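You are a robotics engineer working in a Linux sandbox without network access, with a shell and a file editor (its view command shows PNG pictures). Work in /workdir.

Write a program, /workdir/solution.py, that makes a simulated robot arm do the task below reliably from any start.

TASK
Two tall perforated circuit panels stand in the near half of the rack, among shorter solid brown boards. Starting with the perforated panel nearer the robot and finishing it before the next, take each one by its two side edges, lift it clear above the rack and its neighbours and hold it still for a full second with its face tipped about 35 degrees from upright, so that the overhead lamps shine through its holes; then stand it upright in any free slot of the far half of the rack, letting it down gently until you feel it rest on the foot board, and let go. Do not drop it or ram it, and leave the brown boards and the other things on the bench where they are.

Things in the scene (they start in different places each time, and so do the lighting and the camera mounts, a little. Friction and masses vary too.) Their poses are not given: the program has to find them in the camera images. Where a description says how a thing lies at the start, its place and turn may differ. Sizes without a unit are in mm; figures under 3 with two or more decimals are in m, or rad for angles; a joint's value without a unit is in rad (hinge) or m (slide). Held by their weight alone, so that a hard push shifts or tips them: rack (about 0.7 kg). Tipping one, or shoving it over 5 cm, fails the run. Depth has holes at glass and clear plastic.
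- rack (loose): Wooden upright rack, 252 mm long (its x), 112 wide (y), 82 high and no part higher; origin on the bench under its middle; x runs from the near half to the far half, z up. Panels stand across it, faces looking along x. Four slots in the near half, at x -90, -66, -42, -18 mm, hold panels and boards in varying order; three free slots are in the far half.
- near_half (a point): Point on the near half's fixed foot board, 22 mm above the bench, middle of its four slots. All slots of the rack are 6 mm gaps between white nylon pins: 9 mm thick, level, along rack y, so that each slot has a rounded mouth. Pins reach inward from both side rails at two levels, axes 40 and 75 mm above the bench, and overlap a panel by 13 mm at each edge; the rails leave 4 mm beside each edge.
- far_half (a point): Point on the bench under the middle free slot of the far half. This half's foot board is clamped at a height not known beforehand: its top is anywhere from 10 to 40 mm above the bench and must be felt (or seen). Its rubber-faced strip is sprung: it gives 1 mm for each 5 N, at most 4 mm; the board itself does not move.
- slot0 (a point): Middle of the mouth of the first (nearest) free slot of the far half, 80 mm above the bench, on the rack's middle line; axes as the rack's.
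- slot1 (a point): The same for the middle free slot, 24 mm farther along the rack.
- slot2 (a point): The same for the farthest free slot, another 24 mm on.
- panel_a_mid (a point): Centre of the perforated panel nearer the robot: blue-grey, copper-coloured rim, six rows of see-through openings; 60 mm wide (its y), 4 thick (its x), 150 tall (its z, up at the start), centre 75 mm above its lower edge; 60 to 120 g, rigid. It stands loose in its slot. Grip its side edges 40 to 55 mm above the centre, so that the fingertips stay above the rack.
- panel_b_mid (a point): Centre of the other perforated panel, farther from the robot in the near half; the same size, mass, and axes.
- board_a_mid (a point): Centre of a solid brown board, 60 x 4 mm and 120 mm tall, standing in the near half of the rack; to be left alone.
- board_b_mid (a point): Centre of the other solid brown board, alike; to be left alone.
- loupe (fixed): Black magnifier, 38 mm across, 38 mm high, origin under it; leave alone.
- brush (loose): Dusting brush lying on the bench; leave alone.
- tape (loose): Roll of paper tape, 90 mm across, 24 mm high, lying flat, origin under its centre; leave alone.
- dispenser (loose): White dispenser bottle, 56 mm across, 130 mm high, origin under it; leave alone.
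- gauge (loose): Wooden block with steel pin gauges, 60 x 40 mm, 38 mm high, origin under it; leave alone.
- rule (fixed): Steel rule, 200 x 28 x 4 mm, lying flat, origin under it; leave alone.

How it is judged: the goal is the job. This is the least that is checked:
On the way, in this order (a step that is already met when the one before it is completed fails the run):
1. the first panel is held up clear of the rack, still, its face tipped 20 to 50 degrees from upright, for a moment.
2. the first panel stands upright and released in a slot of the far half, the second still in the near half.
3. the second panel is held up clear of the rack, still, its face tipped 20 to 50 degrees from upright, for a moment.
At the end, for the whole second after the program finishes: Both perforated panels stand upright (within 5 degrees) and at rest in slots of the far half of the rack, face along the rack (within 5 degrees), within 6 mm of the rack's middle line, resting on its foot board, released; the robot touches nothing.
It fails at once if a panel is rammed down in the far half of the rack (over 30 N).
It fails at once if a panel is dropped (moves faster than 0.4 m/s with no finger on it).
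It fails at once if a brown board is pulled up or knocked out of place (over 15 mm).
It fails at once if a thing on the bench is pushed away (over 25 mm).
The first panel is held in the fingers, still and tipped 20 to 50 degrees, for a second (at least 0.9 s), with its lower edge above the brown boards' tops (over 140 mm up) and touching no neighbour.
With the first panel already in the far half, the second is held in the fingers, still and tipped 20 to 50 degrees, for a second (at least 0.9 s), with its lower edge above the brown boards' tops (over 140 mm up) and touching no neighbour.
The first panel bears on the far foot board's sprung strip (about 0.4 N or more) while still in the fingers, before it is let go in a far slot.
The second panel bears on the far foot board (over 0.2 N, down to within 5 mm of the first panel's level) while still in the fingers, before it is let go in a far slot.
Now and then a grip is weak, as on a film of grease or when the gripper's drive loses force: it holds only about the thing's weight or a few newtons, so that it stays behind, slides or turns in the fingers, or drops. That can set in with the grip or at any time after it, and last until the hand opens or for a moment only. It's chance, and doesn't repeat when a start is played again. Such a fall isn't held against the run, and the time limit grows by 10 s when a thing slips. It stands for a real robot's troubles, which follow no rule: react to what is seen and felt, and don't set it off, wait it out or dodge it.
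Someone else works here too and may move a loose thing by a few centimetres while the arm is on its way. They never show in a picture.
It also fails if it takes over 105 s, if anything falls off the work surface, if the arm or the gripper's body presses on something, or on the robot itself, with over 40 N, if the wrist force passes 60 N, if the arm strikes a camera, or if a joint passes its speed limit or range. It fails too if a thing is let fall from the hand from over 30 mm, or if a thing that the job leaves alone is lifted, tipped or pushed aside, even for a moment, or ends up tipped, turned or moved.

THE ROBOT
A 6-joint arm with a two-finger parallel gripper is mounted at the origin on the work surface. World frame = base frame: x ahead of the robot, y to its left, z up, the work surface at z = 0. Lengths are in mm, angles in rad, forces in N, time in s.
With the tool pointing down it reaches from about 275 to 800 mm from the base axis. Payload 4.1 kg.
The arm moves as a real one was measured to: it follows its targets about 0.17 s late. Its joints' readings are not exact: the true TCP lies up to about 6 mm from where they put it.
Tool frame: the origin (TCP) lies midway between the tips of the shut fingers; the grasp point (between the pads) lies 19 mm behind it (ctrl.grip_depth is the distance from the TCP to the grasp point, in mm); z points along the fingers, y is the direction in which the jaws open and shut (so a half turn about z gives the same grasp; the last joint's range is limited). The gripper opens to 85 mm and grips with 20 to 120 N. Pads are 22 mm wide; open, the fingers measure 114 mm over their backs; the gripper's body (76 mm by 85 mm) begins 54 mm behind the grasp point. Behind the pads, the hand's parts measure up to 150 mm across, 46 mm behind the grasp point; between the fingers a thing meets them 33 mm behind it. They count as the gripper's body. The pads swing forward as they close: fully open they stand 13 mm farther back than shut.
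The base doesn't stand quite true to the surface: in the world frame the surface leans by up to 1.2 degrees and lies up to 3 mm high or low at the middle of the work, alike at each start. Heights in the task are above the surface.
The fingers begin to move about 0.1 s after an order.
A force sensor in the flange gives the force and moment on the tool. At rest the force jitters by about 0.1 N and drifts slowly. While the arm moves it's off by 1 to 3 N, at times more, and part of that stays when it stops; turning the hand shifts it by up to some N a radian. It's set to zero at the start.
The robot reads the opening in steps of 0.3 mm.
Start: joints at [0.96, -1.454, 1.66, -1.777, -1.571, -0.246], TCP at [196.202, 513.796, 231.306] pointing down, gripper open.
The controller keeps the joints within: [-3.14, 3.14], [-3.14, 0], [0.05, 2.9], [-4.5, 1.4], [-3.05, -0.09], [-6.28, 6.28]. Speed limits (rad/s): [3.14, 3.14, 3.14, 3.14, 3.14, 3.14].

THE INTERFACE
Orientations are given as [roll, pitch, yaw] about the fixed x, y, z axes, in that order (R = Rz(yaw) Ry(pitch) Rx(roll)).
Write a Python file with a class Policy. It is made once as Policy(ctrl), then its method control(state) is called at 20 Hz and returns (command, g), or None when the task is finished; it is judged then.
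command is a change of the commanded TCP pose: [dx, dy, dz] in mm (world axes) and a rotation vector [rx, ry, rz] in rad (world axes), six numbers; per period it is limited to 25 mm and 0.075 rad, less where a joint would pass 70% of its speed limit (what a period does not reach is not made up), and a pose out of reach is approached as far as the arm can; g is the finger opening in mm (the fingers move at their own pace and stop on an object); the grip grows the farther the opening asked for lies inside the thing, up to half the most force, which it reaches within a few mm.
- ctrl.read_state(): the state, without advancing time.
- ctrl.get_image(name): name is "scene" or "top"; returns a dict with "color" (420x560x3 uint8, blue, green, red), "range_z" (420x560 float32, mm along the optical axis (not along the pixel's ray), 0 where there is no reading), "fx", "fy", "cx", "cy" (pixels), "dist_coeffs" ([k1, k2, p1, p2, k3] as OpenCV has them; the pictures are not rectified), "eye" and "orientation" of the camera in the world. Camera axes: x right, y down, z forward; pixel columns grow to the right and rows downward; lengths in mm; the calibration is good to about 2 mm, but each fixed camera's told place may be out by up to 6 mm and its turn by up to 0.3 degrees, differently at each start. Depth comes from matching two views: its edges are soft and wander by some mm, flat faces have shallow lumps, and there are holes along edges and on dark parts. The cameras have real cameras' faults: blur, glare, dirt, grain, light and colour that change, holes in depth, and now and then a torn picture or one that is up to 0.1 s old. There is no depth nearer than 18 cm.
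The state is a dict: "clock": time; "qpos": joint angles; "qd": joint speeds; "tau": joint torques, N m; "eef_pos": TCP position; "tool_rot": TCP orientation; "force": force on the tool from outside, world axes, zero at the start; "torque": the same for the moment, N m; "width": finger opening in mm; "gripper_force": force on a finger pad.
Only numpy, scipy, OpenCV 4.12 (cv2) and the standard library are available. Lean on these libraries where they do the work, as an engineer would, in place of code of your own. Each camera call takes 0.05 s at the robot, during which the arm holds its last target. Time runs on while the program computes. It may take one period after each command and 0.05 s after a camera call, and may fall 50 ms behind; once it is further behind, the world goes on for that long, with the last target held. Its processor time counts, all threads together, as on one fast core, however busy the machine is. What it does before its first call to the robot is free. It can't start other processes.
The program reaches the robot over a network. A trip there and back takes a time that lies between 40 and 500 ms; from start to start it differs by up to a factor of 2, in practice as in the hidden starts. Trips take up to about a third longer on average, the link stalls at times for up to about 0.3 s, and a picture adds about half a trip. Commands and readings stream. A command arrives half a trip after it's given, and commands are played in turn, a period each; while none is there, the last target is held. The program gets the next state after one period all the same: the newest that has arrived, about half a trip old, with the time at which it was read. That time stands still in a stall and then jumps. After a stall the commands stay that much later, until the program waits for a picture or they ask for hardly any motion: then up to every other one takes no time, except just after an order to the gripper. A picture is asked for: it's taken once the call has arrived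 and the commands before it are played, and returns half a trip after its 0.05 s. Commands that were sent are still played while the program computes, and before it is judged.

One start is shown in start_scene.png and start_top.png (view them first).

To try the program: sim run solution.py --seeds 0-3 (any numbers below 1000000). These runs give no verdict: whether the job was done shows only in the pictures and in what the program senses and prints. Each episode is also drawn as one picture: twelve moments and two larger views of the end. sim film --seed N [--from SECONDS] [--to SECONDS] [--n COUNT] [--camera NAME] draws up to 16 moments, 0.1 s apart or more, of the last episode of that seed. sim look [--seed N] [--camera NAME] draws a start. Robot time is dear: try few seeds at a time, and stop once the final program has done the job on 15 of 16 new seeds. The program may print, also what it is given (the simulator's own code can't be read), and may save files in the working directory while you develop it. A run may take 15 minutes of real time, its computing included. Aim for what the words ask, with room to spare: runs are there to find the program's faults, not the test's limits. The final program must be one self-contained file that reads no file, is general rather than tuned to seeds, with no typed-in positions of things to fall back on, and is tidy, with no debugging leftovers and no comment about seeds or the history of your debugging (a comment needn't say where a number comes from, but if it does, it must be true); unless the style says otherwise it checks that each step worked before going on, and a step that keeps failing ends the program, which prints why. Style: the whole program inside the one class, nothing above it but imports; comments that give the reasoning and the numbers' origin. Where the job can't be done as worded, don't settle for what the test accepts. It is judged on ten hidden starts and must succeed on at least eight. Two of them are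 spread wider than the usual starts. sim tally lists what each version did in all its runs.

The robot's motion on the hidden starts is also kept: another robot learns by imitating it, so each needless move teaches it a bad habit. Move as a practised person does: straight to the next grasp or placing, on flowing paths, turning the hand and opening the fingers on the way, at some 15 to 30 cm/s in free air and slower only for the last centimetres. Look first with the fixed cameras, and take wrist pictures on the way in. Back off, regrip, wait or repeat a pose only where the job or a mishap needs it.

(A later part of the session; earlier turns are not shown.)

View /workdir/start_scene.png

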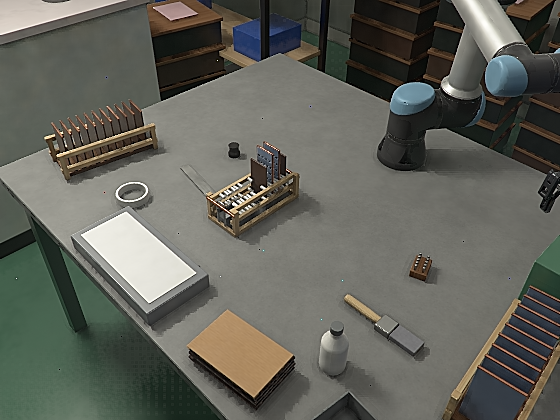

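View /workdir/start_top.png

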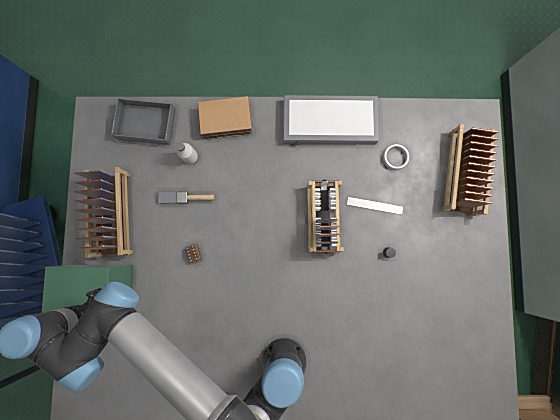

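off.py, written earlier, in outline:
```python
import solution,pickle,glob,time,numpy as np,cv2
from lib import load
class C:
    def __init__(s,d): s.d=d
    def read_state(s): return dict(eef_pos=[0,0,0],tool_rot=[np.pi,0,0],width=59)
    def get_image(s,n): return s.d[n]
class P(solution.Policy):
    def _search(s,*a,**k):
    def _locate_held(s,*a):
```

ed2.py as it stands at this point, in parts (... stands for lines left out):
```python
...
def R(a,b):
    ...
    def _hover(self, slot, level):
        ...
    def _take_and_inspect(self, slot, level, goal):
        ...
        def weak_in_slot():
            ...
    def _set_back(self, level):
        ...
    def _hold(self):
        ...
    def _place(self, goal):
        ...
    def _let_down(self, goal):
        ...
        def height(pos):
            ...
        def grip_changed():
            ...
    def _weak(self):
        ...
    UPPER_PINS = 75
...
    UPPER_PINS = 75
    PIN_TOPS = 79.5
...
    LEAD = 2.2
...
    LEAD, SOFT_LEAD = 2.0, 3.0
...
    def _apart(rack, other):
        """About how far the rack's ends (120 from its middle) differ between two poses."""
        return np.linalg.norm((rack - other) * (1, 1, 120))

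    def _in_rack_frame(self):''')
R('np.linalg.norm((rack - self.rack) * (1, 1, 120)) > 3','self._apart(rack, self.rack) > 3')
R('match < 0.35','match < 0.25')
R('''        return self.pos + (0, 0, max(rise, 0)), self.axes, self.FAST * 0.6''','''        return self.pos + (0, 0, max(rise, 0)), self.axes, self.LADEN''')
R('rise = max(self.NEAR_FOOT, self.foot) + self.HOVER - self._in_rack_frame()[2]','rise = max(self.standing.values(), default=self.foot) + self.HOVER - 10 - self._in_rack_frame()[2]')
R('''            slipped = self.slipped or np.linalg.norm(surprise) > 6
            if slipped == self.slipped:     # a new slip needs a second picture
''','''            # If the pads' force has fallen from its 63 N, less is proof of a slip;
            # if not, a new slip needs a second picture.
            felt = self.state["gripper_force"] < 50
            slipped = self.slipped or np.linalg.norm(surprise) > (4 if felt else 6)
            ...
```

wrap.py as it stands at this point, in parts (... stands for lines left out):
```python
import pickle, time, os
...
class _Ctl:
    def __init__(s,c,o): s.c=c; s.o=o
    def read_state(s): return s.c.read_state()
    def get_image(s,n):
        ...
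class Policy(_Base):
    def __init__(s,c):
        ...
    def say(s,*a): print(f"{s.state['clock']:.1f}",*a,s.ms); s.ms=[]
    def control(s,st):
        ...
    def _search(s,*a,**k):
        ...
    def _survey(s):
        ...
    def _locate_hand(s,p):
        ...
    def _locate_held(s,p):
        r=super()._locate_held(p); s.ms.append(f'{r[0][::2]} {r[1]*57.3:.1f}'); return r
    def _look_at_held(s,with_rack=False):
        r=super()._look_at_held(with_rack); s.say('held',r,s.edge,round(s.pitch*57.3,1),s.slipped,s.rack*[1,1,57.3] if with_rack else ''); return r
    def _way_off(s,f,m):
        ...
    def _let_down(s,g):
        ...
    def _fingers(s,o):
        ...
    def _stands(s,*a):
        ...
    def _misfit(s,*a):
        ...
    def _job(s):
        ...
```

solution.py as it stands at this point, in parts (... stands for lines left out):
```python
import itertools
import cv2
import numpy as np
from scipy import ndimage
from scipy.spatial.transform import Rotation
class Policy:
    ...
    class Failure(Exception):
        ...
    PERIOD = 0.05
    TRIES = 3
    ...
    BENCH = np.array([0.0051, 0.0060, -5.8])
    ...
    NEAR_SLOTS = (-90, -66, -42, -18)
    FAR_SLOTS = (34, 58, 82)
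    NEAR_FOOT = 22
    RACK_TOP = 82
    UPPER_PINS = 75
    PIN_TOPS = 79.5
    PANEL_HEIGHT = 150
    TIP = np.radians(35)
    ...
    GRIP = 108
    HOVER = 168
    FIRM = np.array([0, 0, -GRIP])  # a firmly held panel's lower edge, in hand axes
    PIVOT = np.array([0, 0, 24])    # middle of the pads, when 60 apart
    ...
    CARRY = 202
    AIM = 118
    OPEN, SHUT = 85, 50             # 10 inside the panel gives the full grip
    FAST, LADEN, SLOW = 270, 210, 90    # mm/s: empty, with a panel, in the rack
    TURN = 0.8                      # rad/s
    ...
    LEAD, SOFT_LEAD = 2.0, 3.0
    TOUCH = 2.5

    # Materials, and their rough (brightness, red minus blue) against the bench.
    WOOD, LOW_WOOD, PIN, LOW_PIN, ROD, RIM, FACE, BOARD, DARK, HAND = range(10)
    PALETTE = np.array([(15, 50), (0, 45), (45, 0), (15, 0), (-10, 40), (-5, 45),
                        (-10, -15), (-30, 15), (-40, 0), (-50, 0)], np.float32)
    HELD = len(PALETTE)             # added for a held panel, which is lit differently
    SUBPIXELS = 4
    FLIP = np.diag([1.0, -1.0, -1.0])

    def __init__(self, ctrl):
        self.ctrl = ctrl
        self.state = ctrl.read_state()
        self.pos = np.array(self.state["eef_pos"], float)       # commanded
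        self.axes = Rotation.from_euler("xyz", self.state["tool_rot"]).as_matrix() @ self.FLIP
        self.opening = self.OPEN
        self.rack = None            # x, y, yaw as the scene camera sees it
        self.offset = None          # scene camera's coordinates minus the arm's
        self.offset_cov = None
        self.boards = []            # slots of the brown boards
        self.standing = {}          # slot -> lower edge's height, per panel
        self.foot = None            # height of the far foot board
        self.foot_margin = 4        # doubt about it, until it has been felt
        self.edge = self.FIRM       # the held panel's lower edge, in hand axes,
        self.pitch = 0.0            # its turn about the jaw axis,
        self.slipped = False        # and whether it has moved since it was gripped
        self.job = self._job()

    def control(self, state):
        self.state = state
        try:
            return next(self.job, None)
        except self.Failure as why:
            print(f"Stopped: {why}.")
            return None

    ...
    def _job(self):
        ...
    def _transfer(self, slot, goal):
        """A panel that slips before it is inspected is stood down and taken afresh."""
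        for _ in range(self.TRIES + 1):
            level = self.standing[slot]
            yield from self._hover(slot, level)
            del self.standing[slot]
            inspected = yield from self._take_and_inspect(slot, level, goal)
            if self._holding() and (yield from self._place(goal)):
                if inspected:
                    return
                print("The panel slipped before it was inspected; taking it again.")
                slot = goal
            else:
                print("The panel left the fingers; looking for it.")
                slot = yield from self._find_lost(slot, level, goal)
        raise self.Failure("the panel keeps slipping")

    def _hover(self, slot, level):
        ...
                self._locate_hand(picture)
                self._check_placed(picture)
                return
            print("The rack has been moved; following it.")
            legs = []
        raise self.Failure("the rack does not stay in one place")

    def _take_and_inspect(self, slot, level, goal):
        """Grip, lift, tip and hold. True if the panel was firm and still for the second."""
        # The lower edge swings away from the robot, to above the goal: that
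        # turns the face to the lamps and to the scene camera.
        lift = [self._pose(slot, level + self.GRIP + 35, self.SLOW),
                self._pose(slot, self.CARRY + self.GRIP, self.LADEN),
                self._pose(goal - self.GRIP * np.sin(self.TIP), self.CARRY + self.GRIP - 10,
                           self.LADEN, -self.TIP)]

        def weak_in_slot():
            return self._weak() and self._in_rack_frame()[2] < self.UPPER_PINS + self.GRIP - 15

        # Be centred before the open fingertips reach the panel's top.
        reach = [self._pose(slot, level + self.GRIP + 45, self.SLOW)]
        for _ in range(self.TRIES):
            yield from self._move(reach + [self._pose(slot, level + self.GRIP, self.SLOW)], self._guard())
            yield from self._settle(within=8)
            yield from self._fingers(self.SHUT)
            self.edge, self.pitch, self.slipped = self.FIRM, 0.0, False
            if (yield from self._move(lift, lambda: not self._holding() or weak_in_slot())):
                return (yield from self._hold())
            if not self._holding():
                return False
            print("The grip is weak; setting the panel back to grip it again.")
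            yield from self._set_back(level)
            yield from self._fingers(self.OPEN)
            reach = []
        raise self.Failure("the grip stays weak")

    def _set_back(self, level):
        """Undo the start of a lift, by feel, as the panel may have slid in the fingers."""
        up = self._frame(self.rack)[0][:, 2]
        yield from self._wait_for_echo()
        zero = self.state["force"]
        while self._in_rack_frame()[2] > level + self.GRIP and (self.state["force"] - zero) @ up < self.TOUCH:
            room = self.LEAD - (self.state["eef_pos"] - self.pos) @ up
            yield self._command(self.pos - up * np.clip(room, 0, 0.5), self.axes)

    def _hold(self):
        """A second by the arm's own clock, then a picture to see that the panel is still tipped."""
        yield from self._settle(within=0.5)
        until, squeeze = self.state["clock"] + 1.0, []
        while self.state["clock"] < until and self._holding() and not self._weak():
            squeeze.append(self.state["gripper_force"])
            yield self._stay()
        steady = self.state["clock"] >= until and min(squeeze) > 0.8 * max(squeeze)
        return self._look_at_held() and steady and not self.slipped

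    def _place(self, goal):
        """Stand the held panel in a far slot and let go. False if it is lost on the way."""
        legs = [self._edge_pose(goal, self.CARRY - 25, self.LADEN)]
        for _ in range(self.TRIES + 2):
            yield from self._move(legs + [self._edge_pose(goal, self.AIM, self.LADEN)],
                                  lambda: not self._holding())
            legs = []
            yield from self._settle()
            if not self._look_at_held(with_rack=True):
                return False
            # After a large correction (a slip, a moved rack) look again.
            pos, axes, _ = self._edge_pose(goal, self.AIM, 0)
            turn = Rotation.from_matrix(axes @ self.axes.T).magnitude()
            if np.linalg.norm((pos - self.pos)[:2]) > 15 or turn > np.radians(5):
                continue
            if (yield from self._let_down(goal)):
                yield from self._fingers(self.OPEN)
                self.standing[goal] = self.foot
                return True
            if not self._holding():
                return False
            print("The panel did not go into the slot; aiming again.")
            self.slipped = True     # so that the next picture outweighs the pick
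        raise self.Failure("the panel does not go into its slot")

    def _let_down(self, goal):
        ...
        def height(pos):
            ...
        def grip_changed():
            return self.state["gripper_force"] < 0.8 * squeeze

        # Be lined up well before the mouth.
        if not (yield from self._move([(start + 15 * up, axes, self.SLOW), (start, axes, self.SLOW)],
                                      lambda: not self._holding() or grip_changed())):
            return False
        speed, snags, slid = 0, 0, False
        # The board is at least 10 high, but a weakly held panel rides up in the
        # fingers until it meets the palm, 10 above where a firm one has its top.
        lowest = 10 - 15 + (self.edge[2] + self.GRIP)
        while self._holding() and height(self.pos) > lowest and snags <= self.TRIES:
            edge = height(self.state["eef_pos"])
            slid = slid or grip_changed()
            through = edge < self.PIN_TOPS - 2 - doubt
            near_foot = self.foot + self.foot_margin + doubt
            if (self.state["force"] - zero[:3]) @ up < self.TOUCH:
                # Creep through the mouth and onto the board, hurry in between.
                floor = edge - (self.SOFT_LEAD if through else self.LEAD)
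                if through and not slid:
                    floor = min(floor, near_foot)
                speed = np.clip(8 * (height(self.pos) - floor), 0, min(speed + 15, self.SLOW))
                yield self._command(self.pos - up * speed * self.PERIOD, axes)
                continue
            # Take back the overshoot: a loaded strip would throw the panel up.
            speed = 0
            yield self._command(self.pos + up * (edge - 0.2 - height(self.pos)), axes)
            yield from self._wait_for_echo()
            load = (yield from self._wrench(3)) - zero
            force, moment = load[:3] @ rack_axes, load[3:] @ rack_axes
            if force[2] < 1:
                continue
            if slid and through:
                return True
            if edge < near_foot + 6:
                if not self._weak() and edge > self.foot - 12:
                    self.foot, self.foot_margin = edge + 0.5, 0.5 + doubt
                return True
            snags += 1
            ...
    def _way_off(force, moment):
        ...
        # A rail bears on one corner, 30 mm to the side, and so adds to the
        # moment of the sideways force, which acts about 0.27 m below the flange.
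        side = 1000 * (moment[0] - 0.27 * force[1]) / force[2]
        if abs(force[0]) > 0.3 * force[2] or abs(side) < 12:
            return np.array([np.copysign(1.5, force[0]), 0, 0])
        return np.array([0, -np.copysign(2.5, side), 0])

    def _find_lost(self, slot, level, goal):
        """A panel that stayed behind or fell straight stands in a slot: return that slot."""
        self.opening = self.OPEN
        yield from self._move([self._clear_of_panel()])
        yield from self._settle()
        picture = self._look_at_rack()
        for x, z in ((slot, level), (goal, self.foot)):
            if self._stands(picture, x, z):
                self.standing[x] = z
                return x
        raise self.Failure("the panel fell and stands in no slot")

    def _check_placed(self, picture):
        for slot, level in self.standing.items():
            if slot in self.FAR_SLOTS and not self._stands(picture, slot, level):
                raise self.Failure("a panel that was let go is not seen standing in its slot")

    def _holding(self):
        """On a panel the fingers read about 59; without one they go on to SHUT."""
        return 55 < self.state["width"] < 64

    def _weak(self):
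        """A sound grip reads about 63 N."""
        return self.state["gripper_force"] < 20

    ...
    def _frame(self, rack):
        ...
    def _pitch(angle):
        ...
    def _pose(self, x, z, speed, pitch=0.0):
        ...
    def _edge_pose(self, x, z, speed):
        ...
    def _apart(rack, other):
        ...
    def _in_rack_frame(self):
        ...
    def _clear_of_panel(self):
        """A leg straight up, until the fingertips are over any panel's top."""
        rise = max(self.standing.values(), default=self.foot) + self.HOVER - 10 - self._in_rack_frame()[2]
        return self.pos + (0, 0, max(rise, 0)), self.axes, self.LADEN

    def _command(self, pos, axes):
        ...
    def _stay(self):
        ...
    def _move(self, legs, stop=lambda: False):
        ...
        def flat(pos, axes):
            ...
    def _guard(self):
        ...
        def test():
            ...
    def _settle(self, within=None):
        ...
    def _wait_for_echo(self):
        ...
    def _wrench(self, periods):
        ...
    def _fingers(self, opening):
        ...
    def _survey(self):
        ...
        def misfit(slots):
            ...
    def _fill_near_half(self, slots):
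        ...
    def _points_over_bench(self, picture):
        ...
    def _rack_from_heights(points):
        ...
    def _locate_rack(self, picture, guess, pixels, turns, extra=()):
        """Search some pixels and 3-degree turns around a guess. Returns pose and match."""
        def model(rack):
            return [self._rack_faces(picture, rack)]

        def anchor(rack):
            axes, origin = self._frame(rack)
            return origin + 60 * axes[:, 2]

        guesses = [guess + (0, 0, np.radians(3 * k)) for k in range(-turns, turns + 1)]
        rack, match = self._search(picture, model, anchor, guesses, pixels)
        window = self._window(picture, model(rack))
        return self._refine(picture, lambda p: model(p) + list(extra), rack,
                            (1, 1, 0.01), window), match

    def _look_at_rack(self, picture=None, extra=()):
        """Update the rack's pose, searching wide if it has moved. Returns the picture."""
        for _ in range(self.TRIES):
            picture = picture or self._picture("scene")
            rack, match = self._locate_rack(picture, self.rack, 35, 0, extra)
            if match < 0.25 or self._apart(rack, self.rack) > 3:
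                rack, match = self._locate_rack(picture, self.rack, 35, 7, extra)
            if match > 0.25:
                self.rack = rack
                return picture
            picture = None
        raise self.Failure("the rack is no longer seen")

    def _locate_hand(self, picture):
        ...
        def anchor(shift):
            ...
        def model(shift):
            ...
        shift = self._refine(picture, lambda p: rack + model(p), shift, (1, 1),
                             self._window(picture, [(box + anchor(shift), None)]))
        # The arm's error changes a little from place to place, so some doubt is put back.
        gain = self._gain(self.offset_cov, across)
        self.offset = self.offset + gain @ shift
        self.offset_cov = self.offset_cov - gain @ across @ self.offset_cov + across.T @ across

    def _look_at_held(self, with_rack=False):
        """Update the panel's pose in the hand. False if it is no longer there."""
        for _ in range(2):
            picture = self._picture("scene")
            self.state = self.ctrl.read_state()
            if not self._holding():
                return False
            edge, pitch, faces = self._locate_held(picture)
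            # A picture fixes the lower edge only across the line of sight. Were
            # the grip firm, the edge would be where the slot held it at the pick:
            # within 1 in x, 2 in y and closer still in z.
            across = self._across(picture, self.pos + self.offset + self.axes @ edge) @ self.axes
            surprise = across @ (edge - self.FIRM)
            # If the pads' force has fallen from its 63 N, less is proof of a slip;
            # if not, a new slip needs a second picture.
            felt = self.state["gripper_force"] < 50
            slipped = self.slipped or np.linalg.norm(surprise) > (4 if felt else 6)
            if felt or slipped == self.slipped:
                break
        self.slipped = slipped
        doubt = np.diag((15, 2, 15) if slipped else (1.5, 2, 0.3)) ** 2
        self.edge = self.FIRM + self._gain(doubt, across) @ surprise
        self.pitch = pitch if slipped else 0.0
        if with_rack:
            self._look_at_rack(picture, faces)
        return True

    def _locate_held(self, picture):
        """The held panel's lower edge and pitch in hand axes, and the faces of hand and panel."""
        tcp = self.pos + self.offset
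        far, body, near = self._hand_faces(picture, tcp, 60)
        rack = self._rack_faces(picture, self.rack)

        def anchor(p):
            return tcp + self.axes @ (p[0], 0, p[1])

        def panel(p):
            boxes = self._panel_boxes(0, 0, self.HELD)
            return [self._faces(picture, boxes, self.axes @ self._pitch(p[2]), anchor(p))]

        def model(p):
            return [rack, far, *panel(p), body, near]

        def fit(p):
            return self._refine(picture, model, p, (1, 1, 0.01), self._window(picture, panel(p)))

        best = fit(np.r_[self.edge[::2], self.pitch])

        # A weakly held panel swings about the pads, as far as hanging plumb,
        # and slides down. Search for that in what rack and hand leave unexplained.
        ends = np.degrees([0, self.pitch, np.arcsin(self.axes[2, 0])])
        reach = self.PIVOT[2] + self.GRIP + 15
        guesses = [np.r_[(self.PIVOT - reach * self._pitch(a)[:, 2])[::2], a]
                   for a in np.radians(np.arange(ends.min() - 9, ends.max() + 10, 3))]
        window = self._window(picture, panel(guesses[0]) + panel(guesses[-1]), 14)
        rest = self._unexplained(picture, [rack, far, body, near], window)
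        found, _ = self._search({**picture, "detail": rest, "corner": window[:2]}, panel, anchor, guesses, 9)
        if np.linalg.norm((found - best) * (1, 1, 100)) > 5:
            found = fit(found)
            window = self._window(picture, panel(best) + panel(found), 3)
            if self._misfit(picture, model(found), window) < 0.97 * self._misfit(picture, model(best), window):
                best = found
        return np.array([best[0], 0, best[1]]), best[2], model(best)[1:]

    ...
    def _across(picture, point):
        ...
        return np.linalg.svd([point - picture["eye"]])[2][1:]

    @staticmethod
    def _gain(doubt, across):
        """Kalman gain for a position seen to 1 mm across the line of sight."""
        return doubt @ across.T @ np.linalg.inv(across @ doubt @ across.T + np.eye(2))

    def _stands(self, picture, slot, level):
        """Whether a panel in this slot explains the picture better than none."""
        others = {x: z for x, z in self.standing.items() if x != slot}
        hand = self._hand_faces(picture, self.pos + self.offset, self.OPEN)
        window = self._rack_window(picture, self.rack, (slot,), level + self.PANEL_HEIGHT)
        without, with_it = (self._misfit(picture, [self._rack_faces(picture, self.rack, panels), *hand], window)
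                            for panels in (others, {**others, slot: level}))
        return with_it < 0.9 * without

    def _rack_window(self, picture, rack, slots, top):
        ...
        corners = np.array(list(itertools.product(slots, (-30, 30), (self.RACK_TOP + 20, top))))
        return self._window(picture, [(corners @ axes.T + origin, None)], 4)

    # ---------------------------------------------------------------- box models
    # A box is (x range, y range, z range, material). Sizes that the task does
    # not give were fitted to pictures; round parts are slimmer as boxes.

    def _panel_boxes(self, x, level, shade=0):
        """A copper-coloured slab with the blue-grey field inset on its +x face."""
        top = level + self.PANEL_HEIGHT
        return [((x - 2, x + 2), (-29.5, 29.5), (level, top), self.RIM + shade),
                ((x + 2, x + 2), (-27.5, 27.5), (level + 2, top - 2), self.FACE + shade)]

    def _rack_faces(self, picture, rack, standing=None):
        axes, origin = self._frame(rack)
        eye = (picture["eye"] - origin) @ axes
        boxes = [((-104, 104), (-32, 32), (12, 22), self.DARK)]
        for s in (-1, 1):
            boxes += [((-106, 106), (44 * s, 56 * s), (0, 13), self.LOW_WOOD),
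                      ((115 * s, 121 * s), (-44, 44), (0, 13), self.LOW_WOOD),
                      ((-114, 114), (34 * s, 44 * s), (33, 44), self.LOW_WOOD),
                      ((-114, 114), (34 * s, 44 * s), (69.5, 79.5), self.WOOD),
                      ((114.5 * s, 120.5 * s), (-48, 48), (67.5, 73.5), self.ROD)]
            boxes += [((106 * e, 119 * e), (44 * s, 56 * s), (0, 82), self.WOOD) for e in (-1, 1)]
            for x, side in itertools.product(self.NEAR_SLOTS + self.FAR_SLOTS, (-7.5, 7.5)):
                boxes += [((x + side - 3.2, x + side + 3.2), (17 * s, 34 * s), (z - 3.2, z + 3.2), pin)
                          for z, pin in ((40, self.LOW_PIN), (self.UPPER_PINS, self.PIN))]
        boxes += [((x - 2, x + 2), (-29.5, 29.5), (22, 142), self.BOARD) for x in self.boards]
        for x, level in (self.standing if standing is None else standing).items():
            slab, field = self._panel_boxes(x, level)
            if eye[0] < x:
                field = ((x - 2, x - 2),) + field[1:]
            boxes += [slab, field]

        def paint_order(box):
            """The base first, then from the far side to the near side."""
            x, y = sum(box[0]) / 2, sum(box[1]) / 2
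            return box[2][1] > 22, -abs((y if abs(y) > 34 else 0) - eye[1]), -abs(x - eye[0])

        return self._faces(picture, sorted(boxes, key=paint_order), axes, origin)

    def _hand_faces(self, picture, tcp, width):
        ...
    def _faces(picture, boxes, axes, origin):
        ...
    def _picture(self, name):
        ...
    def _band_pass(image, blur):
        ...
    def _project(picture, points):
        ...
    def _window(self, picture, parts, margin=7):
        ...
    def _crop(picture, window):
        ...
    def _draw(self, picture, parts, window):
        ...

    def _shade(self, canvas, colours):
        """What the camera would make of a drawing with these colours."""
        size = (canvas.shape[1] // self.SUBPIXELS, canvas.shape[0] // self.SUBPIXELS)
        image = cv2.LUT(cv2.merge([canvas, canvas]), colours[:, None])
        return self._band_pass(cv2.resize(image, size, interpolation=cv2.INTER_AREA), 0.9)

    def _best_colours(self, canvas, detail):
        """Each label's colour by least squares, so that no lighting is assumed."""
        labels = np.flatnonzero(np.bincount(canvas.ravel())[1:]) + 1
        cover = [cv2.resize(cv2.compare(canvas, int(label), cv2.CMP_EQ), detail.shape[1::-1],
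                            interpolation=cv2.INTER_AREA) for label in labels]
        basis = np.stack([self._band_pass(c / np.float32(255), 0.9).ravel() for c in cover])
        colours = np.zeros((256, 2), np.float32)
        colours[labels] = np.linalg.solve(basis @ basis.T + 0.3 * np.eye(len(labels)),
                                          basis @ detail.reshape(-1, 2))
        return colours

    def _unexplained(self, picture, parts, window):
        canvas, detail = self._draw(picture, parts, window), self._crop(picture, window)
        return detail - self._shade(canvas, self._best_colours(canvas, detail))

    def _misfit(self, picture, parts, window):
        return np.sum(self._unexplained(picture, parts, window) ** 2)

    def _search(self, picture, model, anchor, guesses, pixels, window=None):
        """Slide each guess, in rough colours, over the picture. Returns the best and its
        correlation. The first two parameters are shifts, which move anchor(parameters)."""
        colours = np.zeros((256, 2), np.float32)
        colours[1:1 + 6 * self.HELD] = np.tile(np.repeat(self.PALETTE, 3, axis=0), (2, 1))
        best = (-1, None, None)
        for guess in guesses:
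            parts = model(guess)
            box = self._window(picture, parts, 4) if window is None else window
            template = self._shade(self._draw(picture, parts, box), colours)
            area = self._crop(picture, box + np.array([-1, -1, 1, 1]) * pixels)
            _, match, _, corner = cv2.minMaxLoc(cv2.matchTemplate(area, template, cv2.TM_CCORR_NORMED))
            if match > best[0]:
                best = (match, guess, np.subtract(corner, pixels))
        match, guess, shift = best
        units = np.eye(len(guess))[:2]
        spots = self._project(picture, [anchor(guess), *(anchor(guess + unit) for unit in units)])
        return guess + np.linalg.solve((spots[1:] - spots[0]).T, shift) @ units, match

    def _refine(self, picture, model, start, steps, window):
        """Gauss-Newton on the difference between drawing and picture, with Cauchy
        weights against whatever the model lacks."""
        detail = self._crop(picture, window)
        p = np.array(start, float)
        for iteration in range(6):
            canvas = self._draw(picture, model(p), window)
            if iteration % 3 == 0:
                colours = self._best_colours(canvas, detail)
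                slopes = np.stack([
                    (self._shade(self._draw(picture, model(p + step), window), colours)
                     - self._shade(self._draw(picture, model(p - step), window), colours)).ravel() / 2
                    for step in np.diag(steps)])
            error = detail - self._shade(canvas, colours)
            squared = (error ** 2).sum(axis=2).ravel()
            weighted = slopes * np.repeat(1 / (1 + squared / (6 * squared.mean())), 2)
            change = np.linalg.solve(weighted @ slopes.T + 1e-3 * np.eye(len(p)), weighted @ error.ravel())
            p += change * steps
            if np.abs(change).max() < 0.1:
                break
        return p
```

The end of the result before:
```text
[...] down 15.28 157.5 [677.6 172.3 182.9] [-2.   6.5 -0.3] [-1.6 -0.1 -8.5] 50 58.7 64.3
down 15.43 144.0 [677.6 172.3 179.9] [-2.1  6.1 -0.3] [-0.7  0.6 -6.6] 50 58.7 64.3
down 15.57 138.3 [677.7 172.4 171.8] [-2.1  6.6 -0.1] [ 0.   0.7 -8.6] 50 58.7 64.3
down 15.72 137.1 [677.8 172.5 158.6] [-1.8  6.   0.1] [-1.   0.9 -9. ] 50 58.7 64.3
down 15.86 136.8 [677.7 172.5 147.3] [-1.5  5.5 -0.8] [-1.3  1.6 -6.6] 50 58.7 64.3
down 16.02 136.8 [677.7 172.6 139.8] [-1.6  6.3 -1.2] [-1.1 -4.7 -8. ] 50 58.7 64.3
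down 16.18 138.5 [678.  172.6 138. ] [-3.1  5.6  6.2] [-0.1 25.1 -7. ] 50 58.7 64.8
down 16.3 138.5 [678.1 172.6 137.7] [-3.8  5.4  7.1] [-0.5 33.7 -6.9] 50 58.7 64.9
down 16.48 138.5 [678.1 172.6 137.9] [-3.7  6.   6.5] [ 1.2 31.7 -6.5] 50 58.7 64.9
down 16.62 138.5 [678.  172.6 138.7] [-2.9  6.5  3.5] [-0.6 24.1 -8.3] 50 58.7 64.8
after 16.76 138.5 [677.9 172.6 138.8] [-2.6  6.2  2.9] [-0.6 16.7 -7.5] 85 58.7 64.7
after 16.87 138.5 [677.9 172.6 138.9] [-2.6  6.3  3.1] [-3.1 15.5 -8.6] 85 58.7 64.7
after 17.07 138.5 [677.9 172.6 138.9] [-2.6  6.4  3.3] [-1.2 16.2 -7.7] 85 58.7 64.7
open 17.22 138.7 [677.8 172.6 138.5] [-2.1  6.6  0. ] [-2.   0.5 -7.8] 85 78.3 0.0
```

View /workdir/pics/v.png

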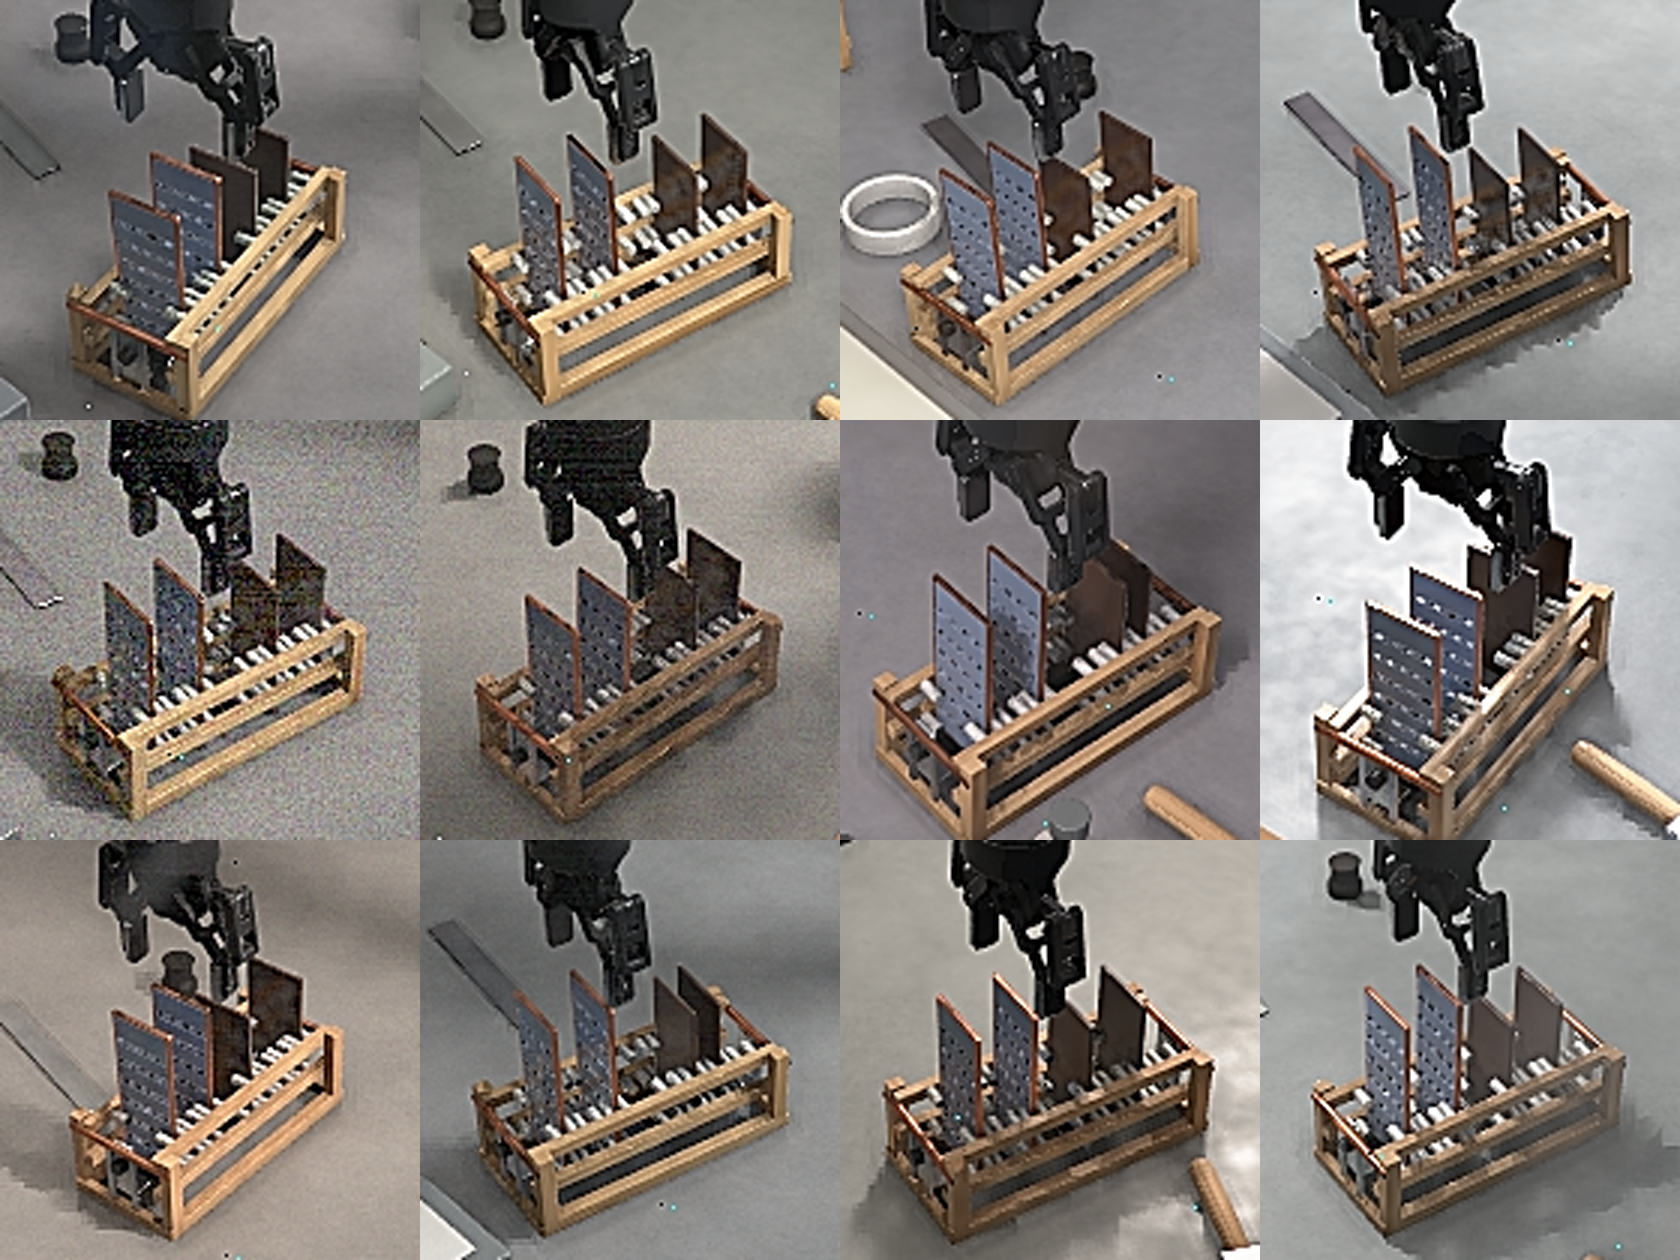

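```bash
cd /workdir; cat > ed3.py <<'E'
s=open('solution.py').read()
def R(a,b):
    global s
    assert s.count(a)>=1,a
    s=s.replace(a,b)
def S(a,b,new):
    global s
    i=s.index(a); j=s.index(b,i); s=s[:i]+new+s[j:]
S('    def _take_and_inspect','    def _place','''    def _take_and_inspect(self, slot, level, goal):
        """Grip, lift, tip and hold. True if the panel was tipped and still for the second."""
        grip = self._pose(slot, level + self.GRIP, self.SLOW)
        # Be centred before the open fingertips reach the panel's top.
        yield from self._move([self._pose(slot, level + self.GRIP + 45, self.SLOW), grip], self._guard())
        yield from self._settle(within=8)
        yield from self._grip()

        def in_trouble():
            over_slot = abs(self._in_rack_frame()[0] - slot) < 2
            return not self._holding() or (self._weak() and over_slot)

        for _ in range(self.TRIES):
            # Slowly out of the pins; then the lower edge swings away from the robot,
            # to above the goal, which turns the face to the lamps and the scene camera.
            out = max(level + self.GRIP + 35, self._in_rack_frame()[2])
            legs = [self._pose(slot, out, self.SLOW),
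                    self._pose(slot, self.CARRY + self.GRIP, self.LADEN),
                    self._pose(goal - self.GRIP * np.sin(self.TIP), self.CARRY + self.GRIP - 10,
                               self.LADEN, -self.TIP)]
            if (yield from self._move(legs, in_trouble)):
                return (yield from self._hold())
            if (yield from self._set_back(level)):
                print("The grip was weak; gripping again.")
                yield from self._fingers(self.OPEN)
                yield from self._move([grip])
                yield from self._grip()
            if not self._holding():
                return False
        raise self.Failure("the grip stays weak")

    def _grip(self):
        yield from self._fingers(self.SHUT)
        self.edge, self.pitch, self.slipped = self.FIRM, 0.0, False

    def _set_back(self, level):
        """Lower a weakly held panel into the slot it is over. False if the grip
        recovers or the panel is lost first."""
        up = self._frame(self.rack)[0][:, 2]
        speed = 0
        while self._holding() and self._weak():
            room = self._in_rack_frame()[2] - level - self.GRIP
            if room < 0.2:
                yield from self._settle(within=3)
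                return True
            # It may have slid the pads' length, 40, and the grip may come back:
            # go that last stretch no faster than the arm reports.
            lead = (self.state["eef_pos"] - self.pos) @ up
            allowed = min(room, max(room - 40, self.SOFT_LEAD + 1 - lead))
            speed = np.clip(8 * allowed, 0, min(speed + 15, self.SLOW))
            yield self._command(self.pos - up * speed * self.PERIOD, self.axes)
        return False

    def _hold(self):
        """A second by the arm's own clock, then a picture to see that the panel kept its place."""
        yield from self._settle(within=0.5)
        until, squeeze = self.state["clock"] + 1.0, []
        while self.state["clock"] < until and self._holding() and not self._weak():
            squeeze.append(self.state["gripper_force"])
            yield self._stay()
        steady = self.state["clock"] >= until and min(squeeze) > 0.8 * max(squeeze)
        moved = self._look_at_held()
        return steady and moved is not None and moved < self.SLIP

''')
R('if not self._look_at_held(with_rack=True):','if self._look_at_held() is None:')
S('    def _look_at_held','    def _locate_held','''    def _look_at_held(self):
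        """Update the rack's pose and the panel's pose in the hand. Returns how far the
        lower edge is seen from where a firm grip has it, or None if the panel is gone."""
        for _ in range(2):      # a slip that was not felt needs a second picture
            picture = self._picture("scene")
            self.state = self.ctrl.read_state()
            if not self._holding():
                return None
            edge, pitch, faces = self._locate_held(picture)
            across = self._across(picture, self.pos + self.offset + self.axes @ edge) @ self.axes
            surprise = across @ (edge - self.FIRM)
            moved = np.linalg.norm(surprise)
            if self.slipped or moved < self.SLIP:
                break
        else:
            self.slipped = True
        # A picture fixes the edge only across the line of sight; the rest comes
        # from the pick. A firm grip keeps the edge where its slot held it, and
        # even a weak one keeps it centred between the fingers.
        doubt = np.diag((15, 2, 15) if self.slipped else (1.5, 2, 0.3)) ** 2
        self.edge = self.FIRM + self._gain(doubt, across) @ surprise
        self.pitch = pitch if self.slipped else 0.0
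        self._look_at_rack(picture, faces)
        return moved

''')
R('''        self.state = state
        try:''','''        self.state = state
        # A sound grip reads about 63 N; after any dip the panel may have moved.
        self.slipped = self.slipped or state["gripper_force"] < 50
        try:''')
R('''        """A sound grip reads about 63 N."""
''','''        """Under a third of a sound grip, which may no longer carry the panel."""
''')
R("# and whether it has moved since it was gripped","# and whether it may have moved since it was gripped")
R('''    AIM = 118
''','''    AIM = 118
    SLIP = 6                        # a firmly held edge is seen within about 3 of its place
''')
R('slid = slid or grip_changed()','slid = slid or grip_changed() or self._weak()')
S('            if slid and through:','            snags += 1','''            # Having slid on the way, a panel meets the board sooner than reckoned.
            if edge < near_foot + 6 or (slid and through and not self._weak()):
                if not slid:
                    # Riding up in greasy fingers would make the board seem too low.
                    self.foot, self.foot_margin = max(edge + 0.5, self.foot - 3), 1 + doubt
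                return True
''')
S('    def _find_lost','    def _holding','''    def _find_lost(self):
        """A panel that stayed behind or fell straight stands in a slot: return that slot."""
        self.opening = self.OPEN
        yield from self._move([self._clear_of_panel()])
        yield from self._settle()
        picture = self._look_at_rack()
        levels = {x: self.foot if x in self.FAR_SLOTS else self.NEAR_FOOT
                  for x in self.NEAR_SLOTS + self.FAR_SLOTS if x not in (*self.boards, *self.standing)}
        evidence, slot = max((self._evidence(picture, x, z), x) for x, z in levels.items())
        if evidence < 0.2:
            raise self.Failure("the panel fell and stands in no slot")
        self.standing[slot] = levels[slot]
        return slot

    def _check_placed(self, picture):
        for slot, level in self.standing.items():
            if slot in self.FAR_SLOTS and self._evidence(picture, slot, level) < 0.1:
                raise self.Failure("a panel that was let go is not seen standing in its slot")

''')
R('self._find_lost(slot, level, goal)','self._find_lost()')
R('''    def _stands(self, picture, slot, level):
        """Whether a panel in this slot explains the picture better than none."""''','''    def _evidence(self, picture, slot, level):
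        """The share of the misfit that a panel in this slot removes: 0.3 or more if one is there."""''')
R('return with_it < 0.9 * without','return 1 - with_it / without')
R('rise = max(self.standing.values(), default=self.foot) +','rise = max(self.NEAR_FOOT, self.foot) +')
S('    def _panel_boxes','    def _rack_faces','''    def _panel_boxes(self, x, level, eye_x, shade=0):
        """A copper-coloured slab with the blue-grey field on the face turned to the camera."""
        top, face = level + self.PANEL_HEIGHT, x + np.copysign(2, eye_x - x)
        return [((x - 2, x + 2), (-29.5, 29.5), (level, top), self.RIM + shade),
                ((face, face), (-27.5, 27.5), (level + 2, top - 2), self.FACE + shade)]

''')
S('            slab, field =','        def paint_order','''            boxes += self._panel_boxes(x, level, eye[0])

''')
R('''            boxes = self._panel_boxes(0, 0, self.HELD)
            return [self._faces(picture, boxes, self.axes @ self._pitch(p[2]), anchor(p))]''','''            axes = self.axes @ self._pitch(p[2])
            boxes = self._panel_boxes(0, 0, (picture["eye"] - anchor(p)) @ axes[:, 0], self.HELD)
            return [self._faces(picture, boxes, axes, anchor(p))]''')
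open('solution.py','w').write(s)
w=open('wrap.py').read()
w=w.replace("(s,with_rack=False)","(s)").replace("_look_at_held(with_rack); s.say('held',r,","_look_at_held(); s.say('held',r and round(r,1),").replace(" if with_rack else ''","")
a=w.index('    def _stands'); b=w.index('    def _job')
w=w[:a]+'''    def _evidence(s,*a):
        r=super()._evidence(*a); s.ms.append(f'ev{a[1]}:{r:.2f}'); return r
'''+w[b:]
open('wrap.py','w').write(w)
E
python3 ed3.py
cat > a7.py <<'E'
from off import *
for f in sorted(glob.glob('logs/r*')):
    log,pics=pickle.load(open(f,'rb')); out=[]
    p=mk({'top':pics[0]['im'],'scene':pics[1]['im']}); p._survey()
    for wl in (1,.5,.25):
        p.PALETTE=P.PALETTE*np.float32([wl,1]); o=[]
        for q in (pics[1],pics[4]):
            p.ctrl.d['scene']=q['im']; pic=p._picture('scene'); pic['detail']=pic['detail']*np.float32([wl,1])
            o.append(p._locate_rack(pic,p.rack,35,0)[1])
        o.append(max(p._locate_rack(pic,p.rack+d,35,0)[1] for d in([0,280,0],[-280,0,0],[0,0,.5])))
        out.append(np.array(o))
    p.PALETTE=P.PALETTE
    # moved rack
    p.ctrl.d['scene']=pics[2]['im']; true=p.rack.copy(); err=[]
    for d in ([40,20,.15],[-35,-35,-.2],[0,-50,.07],[24,0,0],[4,3,.03]):
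        p.rack=true+d; t=time.time(); p._look_at_rack(); err.append(p._apart(p.rack,true))
    q=pics[5]; p.__dict__.update(q['vars']); p.ctrl.d['scene']=q['im']; pic=p._picture('scene')
    ev=[p._evidence(pic,x,p.foot if x>0 else 22) for x in p.NEAR_SLOTS+p.FAR_SLOTS if x not in p.boards]
    print(f,*out,np.array(err),np.array(ev))
E
OMP_NUM_THREADS=1 python3 a7.py
```

```text
logs/r33516.pkl [0.68 0.59 0.14] [0.77 0.68 0.2 ] [0.81 0.72 0.22] [2.36 0.41 0.82 2.69 0.61] [-0.34  0.7  -1.4  -1.26  0.52]
logs/r33830.pkl [0.65 0.6  0.07] [0.78 0.72 0.12] [0.84 0.77 0.16] [3.25 1.22 0.33 0.55 0.14] [-1.14  0.45 -0.31  0.07 -0.11]
logs/r33934.pkl [0.63 0.54 0.16] [0.78 0.69 0.21] [0.85 0.77 0.23] [0.76 0.28 0.57 0.36 0.26] [-0.95  0.73 -1.82 -2.27  0.71]
logs/r34522.pkl [0.54 0.46 0.15] [0.69 0.61 0.2 ] [0.77 0.69 0.23] [0.21 0.44 0.07 0.3  0.22] [-0.53  0.74 -2.04 -3.27  0.8 ]
logs/r34829.pkl [0.74 0.65 0.14] [0.82 0.75 0.2 ] [0.86 0.79 0.23] [0.12 0.81 0.78 1.02 0.83] [-0.63  0.69 -1.18 -2.96  0.65]
logs/r34865.pkl [0.71 0.63 0.09] [0.82 0.74 0.12] [0.86 0.78 0.14] [0.13 0.37 0.22 2.1  0.59] [-0.99  0.62 -1.22 -0.83  0.6 ]
logs/r34971.pkl [0.78 0.71 0.21] [0.86 0.8  0.27] [0.9  0.84 0.29] [0.52 1.2  0.88 0.43 0.59] [-1.08  0.71 -2.2  -3.4   0.61]
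logs/r35792.pkl [0.63 0.56 0.09] [0.75 0.68 0.14] [0.81 0.74 0.16] [1.11 1.6  2.43 0.12 1.91] [-0.52  0.68 -2.91 -2.78  0.76]
logs/r36274.pkl [0.8  0.73 0.12] [0.89 0.81 0.17] [0.93 0.85 0.19] [1.11 0.41 1.51 1.14 1.7 ] [-1.66  0.5  -0.48 -0.28 -0.34]
logs/r37027.pkl [0.38 0.28 0.1 ] [0.55 0.42 0.11] [0.66 0.54 0.12] [0.17 2.41 1.25 0.22 0.29] [-0.91  0.7  -1.16 -0.93  0.52]
logs/r37507.pkl [0.72 0.68 0.17] [0.82 0.77 0.23] [0.87 0.81 0.25] [0.9  1.67 1.91 1.03 1.59] [-1.38  0.67 -1.94 -1.8   0.67]
logs/r37545.pkl [0.68 0.51 0.11] [0.78 0.66 0.17] [0.83 0.73 0.2 ] [1.21 1.03 0.22 0.43 0.58] [-2.11  0.75 -0.54 -0.14  0.03]
```

```bash
cd /workdir; cat > ed4.py <<'E'
exec(open('ed3.py').read().split("S('    def _take")[0])
S('    def _best_colours','    def _misfit','''    def _best_colours(self, canvas, detail):
        """Each label's colour by least squares, so that no lighting is assumed. Also
        returns a function that removes from an image what other colours could explain."""
        labels = np.flatnonzero(np.bincount(canvas.ravel())[1:]) + 1
        cover = [cv2.resize(cv2.compare(canvas, int(label), cv2.CMP_EQ), detail.shape[1::-1],
                            interpolation=cv2.INTER_AREA) for label in labels]
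        basis = np.stack([self._band_pass(c / np.float32(255), 0.9).ravel() for c in cover])
        solver = np.linalg.inv(basis @ basis.T + 0.3 * np.eye(len(labels), dtype=np.float32)) @ basis
        colours = np.zeros((256, 2), np.float32)
        colours[labels] = solver @ detail.reshape(-1, 2)

        def remainder(image):
            return image - (basis.T @ (solver @ image.reshape(-1, 2))).reshape(image.shape)

        return colours, remainder

    def _unexplained(self, picture, parts, window):
        detail = self._crop(picture, window)
        _, remainder = self._best_colours(self._draw(picture, parts, window), detail)
        return remainder(detail)

''')
S('        for iteration in range(6):','            squared =','''
        def drawn(q):
            return self._shade(self._draw(picture, model(q), window), colours)

        for iteration in range(6):
            if iteration % 2 == 0:
                colours, remainder = self._best_colours(self._draw(picture, model(p), window), detail)
                slopes = np.stack([remainder(drawn(p + step) - drawn(p - step)).ravel() / 2
                                   for step in np.diag(steps)])
            error = remainder(detail - drawn(p))
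''')
R('np.abs(change).max() < 0.1','np.abs(change).max() < 0.15')
R('def _search(self, picture, model, anchor, guesses, pixels, window=None):','def _search(self, picture, model, anchor, guesses, pixels, window=None, weights=(1, 1)):')
R('''        best = (-1, None, None)
''','''        weights = np.float32(weights)
        best = (-1, None, None)
''')
R('template = self._shade(self._draw(picture, parts, box), colours)','template = self._shade(self._draw(picture, parts, box), colours) * weights')
R('box + np.array([-1, -1, 1, 1]) * pixels)','box + np.array([-1, -1, 1, 1]) * pixels) * weights')
R('''        rack, match = self._search(picture, model, anchor, guesses, pixels)''','''        # Glare can make the bench brighter than the wood, so go mostly by colour.
        rack, match = self._search(picture, model, anchor, guesses, pixels, weights=(0.3, 1))''')
R('> 0.25','> self.MATCH');R('match < 0.25','match < self.MATCH')
R('''    SUBPIXELS = 4
''','''    MATCH = 0.38                    # in pictures the rack scored over 0.5, other things under 0.3
    SUBPIXELS = 4
''')
open('solution.py','w').write(s)
E
python3 ed4.py
cat > a7.py <<'E'
from off import *
for f in sorted(glob.glob('logs/r*')):
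    log,pics=pickle.load(open(f,'rb')); out=[]
    p=mk({'top':pics[0]['im'],'scene':pics[1]['im']}); t=time.time(); p._survey(); ts=time.time()-t; m=p.ms
    p.ctrl.d['scene']=pics[2]['im']; true=p.rack.copy(); err=[]
    for d in ([40,20,.15],[-35,-35,-.2],[0,-50,.07],[24,0,0],[4,3,.03],[0,0,0]):
        p.rack=true+d; t=time.time(); p._look_at_rack(); err.append(p._apart(p.rack,true))
    print(f,m[:2],round(ts,2),np.array(err),round(time.time()-t,2))
    for q in pics[2:]:
        v=q['vars']
        if q['tag']!='insp': continue
        p.__dict__.update(v); p.ctrl.d['scene']=q['im']; p.rack=true; p.ms=[]; t=time.time(); mv=p._look_at_held(); print('      ',round(mv,1),p.ms[1],(p.rack-true)*[1,1,57],round(time.time()-t,2))
E
OMP_NUM_THREADS=1 python3 a7.py
```

```text
logs/r33516.pkl [0.76, 0.74] 0.28 [1.12 0.29 0.54 1.6  0.4  0.74] 0.12
       1.2 (array([  -1.87,    0.  , -108.8 ]), np.float64(1.5)) [-0.55  0.21  0.02] 0.3
       1.1 (array([   1.35,    0.  , -107.54]), np.float64(0.7)) [-0.51  0.25 -0.03] 0.24
       1.7 (array([  -1.77,    0.  , -106.99]), np.float64(0.9)) [-0.04  0.16  0.11] 0.22
       0.9 (array([   0.32,    0.  , -106.55]), np.float64(0.7)) [-0.26  0.27  0.08] 0.2
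logs/r33830.pkl [0.89, 0.83] 0.32 [0.28 0.1  0.15 0.26 0.27 0.08] 0.08
       0.9 (array([  -1.85,    0.  , -108.48]), np.float64(0.1)) [-0.23 -0.22 -0.01] 0.25
       1.3 (array([  -1.31,    0.  , -110.48]), np.float64(0.5)) [-0.26 -0.4   0.05] 0.21
       0.9 (array([  -1.79,    0.  , -107.76]), np.float64(0.1)) [ 0.22 -0.15 -0.07] 0.18
       1.3 (array([  -1.34,    0.  , -110.33]), np.float64(0.4)) [ 0.1  -0.29 -0.06] 0.15
logs/r33934.pkl [0.88, 0.84] 0.19 [0.22 0.19 0.22 0.23 0.21 0.2 ] 0.05
       2.2 (array([  -2.28,    0.  , -107.15]), np.float64(0.8)) [ 0.14 -0.01  0.01] 0.13
       1.3 (array([   1.45,    0.  , -107.65]), np.float64(-0.1)) [-0.02 -0.11  0.03] 0.1
       2.6 (array([  -1.33,    0.  , -105.72]), np.float64(0.7)) [0.43 0.   0.17] 0.13
       0.8 (array([   0.92,    0.  , -107.57]), np.float64(0.3)) [ 0.24 -0.21  0.17] 0.13
logs/r34522.pkl [0.81, 0.76] 0.31 [0.13 0.1  0.11 0.13 0.07 0.15] 0.05
       2.1 (array([  -2.66,    0.  , -107.62]), np.float64(1.1)) [-0.13 -0.15  0.13] 0.14
       1.8 (array([   1.94,    0.  , -107.88]), np.float64(-0.3)) [-0.15 -0.16  0.1 ] 0.13
       1.9 (array([  -2.02,    0.  , -107.09]), np.float64(1.1)) [-0.08 -0.17  0.24] 0.14
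       1.4 (array([   1.49,    0.  , -108.11]), np.float64(-0.1)) [ 0.1  -0.16  0.21] 0.11
logs/r34829.pkl [0.75, 0.75] 0.24 [0.35 0.35 0.45 0.39 0.31 0.28] 0.06
       2.0 (array([  -3.02,    0.  , -108.56]), np.float64(0.5)) [-0.    0.14 -0.04] 0.13
       1.6 (array([   1.11,    0.  , -105.75]), np.float64(-0.4)) [ 0.03  0.14 -0.02] 0.12
       2.0 (array([  -2.36,    0.  , -107.17]), np.float64(0.6)) [0.04 0.29 0.08] 0.14
       0.5 (array([   0.55,    0.  , -107.31]), np.float64(-0.1)) [0.14 0.3  0.01] 0.11
logs/r34865.pkl [0.74, 0.79] 0.24 [0.2  0.17 0.12 0.24 0.11 0.11] 0.07
       1.6 (array([  -2.74,    0.  , -108.73]), np.float64(0.6)) [ 0.03 -0.05 -0.03] 0.17
       0.8 (array([  -1.08,    0.  , -108.86]), np.float64(0.2)) [ 0.03 -0.07 -0.03] 0.12
       0.9 (array([  -1.1,    0. , -108.7]), np.float64(-0.2)) [ 0.25  0.06 -0.06] 0.15
       1.4 (array([  -2.01,    0.  , -109.47]), np.float64(0.4)) [ 0.14 -0.05 -0.03] 0.16
logs/r34971.pkl [0.79, 0.8] 0.45 [0.09 0.18 0.42 0.12 0.06 0.09] 0.06
       2.3 (array([  -2.72,    0.  , -109.99]), np.float64(0.4)) [ 0.09 -0.06  0.03] 0.12
       0.2 (array([   0.18,    0.  , -108.06]), np.float64(-0.1)) [ 0.09 -0.1   0.04] 0.09
       1.4 (array([  -1.97,    0.  , -108.81]), np.float64(0.2)) [0.13 0.01 0.15] 0.13
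       1.1 (array([   0.12,    0.  , -106.41]), np.float64(-0.1)) [ 0.11 -0.02  0.15] 0.08
logs/r35792.pkl [0.88, 0.8] 0.26 [0.29 0.17 0.14 0.09 0.14 0.11] 0.04
       2.4 (array([  -2.23,    0.  , -110.42]), np.float64(0.2)) [ 0.06 -0.    0.07] 0.14
       1.3 (array([   1.16,    0.  , -106.22]), np.float64(-0.3)) [0.08 0.01 0.11] 0.19
       2.0 (array([  -2.85,    0.  , -109.07]), np.float64(0.4)) [0.16 0.14 0.27] 0.11
       0.2 (array([   0.19,    0.  , -108.16]), np.float64(-0.2)) [0.02 0.22 0.27] 0.15
logs/r36274.pkl [0.84, 0.85] 0.25 [0.27 0.39 0.36 1.41 0.32 0.23] 0.05
       1.8 (array([  -2.65,    0.  , -107.99]), np.float64(0.7)) [-0.05  0.1  -0.04] 0.12
       8.5 (array([  -9.5 ,    0.  , -107.96]), np.float64(4.1)) [-0.08  0.11 -0.03] 0.23
       8.3 (array([  -9.47,    0.  , -108.34]), np.float64(4.1)) [-0.07  0.11 -0.03] 0.23
       4.6 (array([   2.89,    0.  , -101.63]), np.float64(-4.2)) [-0.34 -0.04  0.01] 0.19
       2.2 (array([  -2.33,    0.  , -106.76]), np.float64(0.0)) [-0.21 -0.02  0.04] 0.14
       1.0 (array([   0.51,    0.  , -106.62]), np.float64(-0.2)) [-0.22 -0.    0.05] 0.16
logs/r37027.pkl [0.76, 0.47] 0.34 [0.35 0.48 0.96 0.38 0.33 0.37] 0.08
       2.0 (array([  -3.73,    0.  , -107.58]), np.float64(3.0)) [ 0.08  0.26 -0.01] 0.25
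       0.8 (array([   0.98,    0.  , -108.07]), np.float64(0.5)) [ 0.06  0.3  -0.03] 0.17
       2.3 (array([  -3.33,    0.  , -106.63]), np.float64(1.4)) [ 0.51  0.04 -0.11] 0.21
       0.4 (array([   0.24,    0.  , -107.2 ]), np.float64(0.2)) [ 0.4   0.12 -0.16] 0.16
logs/r37507.pkl [0.8, 0.79] 0.3 [0.21 0.59 0.21 0.3  0.21 0.12] 0.07
       1.2 (array([  -1.58,    0.  , -108.16]), np.float64(0.7)) [ 0.06 -0.01 -0.  ] 0.16
       1.3 (array([   1.39,    0.  , -107.63]), np.float64(-0.2)) [ 0.02 -0.06  0.03] 0.13
       1.6 (array([  -1.49,    0.  , -107.05]), np.float64(0.3)) [ 0.12 -0.12  0.1 ] 0.22
       2.0 (array([   0.89,    0.  , -105.29]), np.float64(-0.3)) [ 0.06 -0.11  0.11] 0.15
logs/r37545.pkl [0.8, 0.69] 0.43 [0.58 0.58 0.55 0.45 0.49 0.52] 0.08
       6.6 (array([ -10.06,    0.  , -107.63]), np.float64(4.7)) [0.12 0.09 0.05] 0.41
       7.1 (array([  -7.19,    0.  , -106.21]), np.float64(3.8)) [0.51 0.28 0.15] 0.27
       6.7 (array([  -7.2,    0. , -107.1]), np.float64(3.9)) [0.35 0.2  0.12] 0.33
       2.1 (array([  -2.51,    0.  , -106.96]), np.float64(1.6)) [-0.04  0.19  0.12] 0.21
       0.3 (array([   0.37,    0.  , -108.03]), np.float64(0.6)) [0.27 0.56 0.29] 0.26
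```

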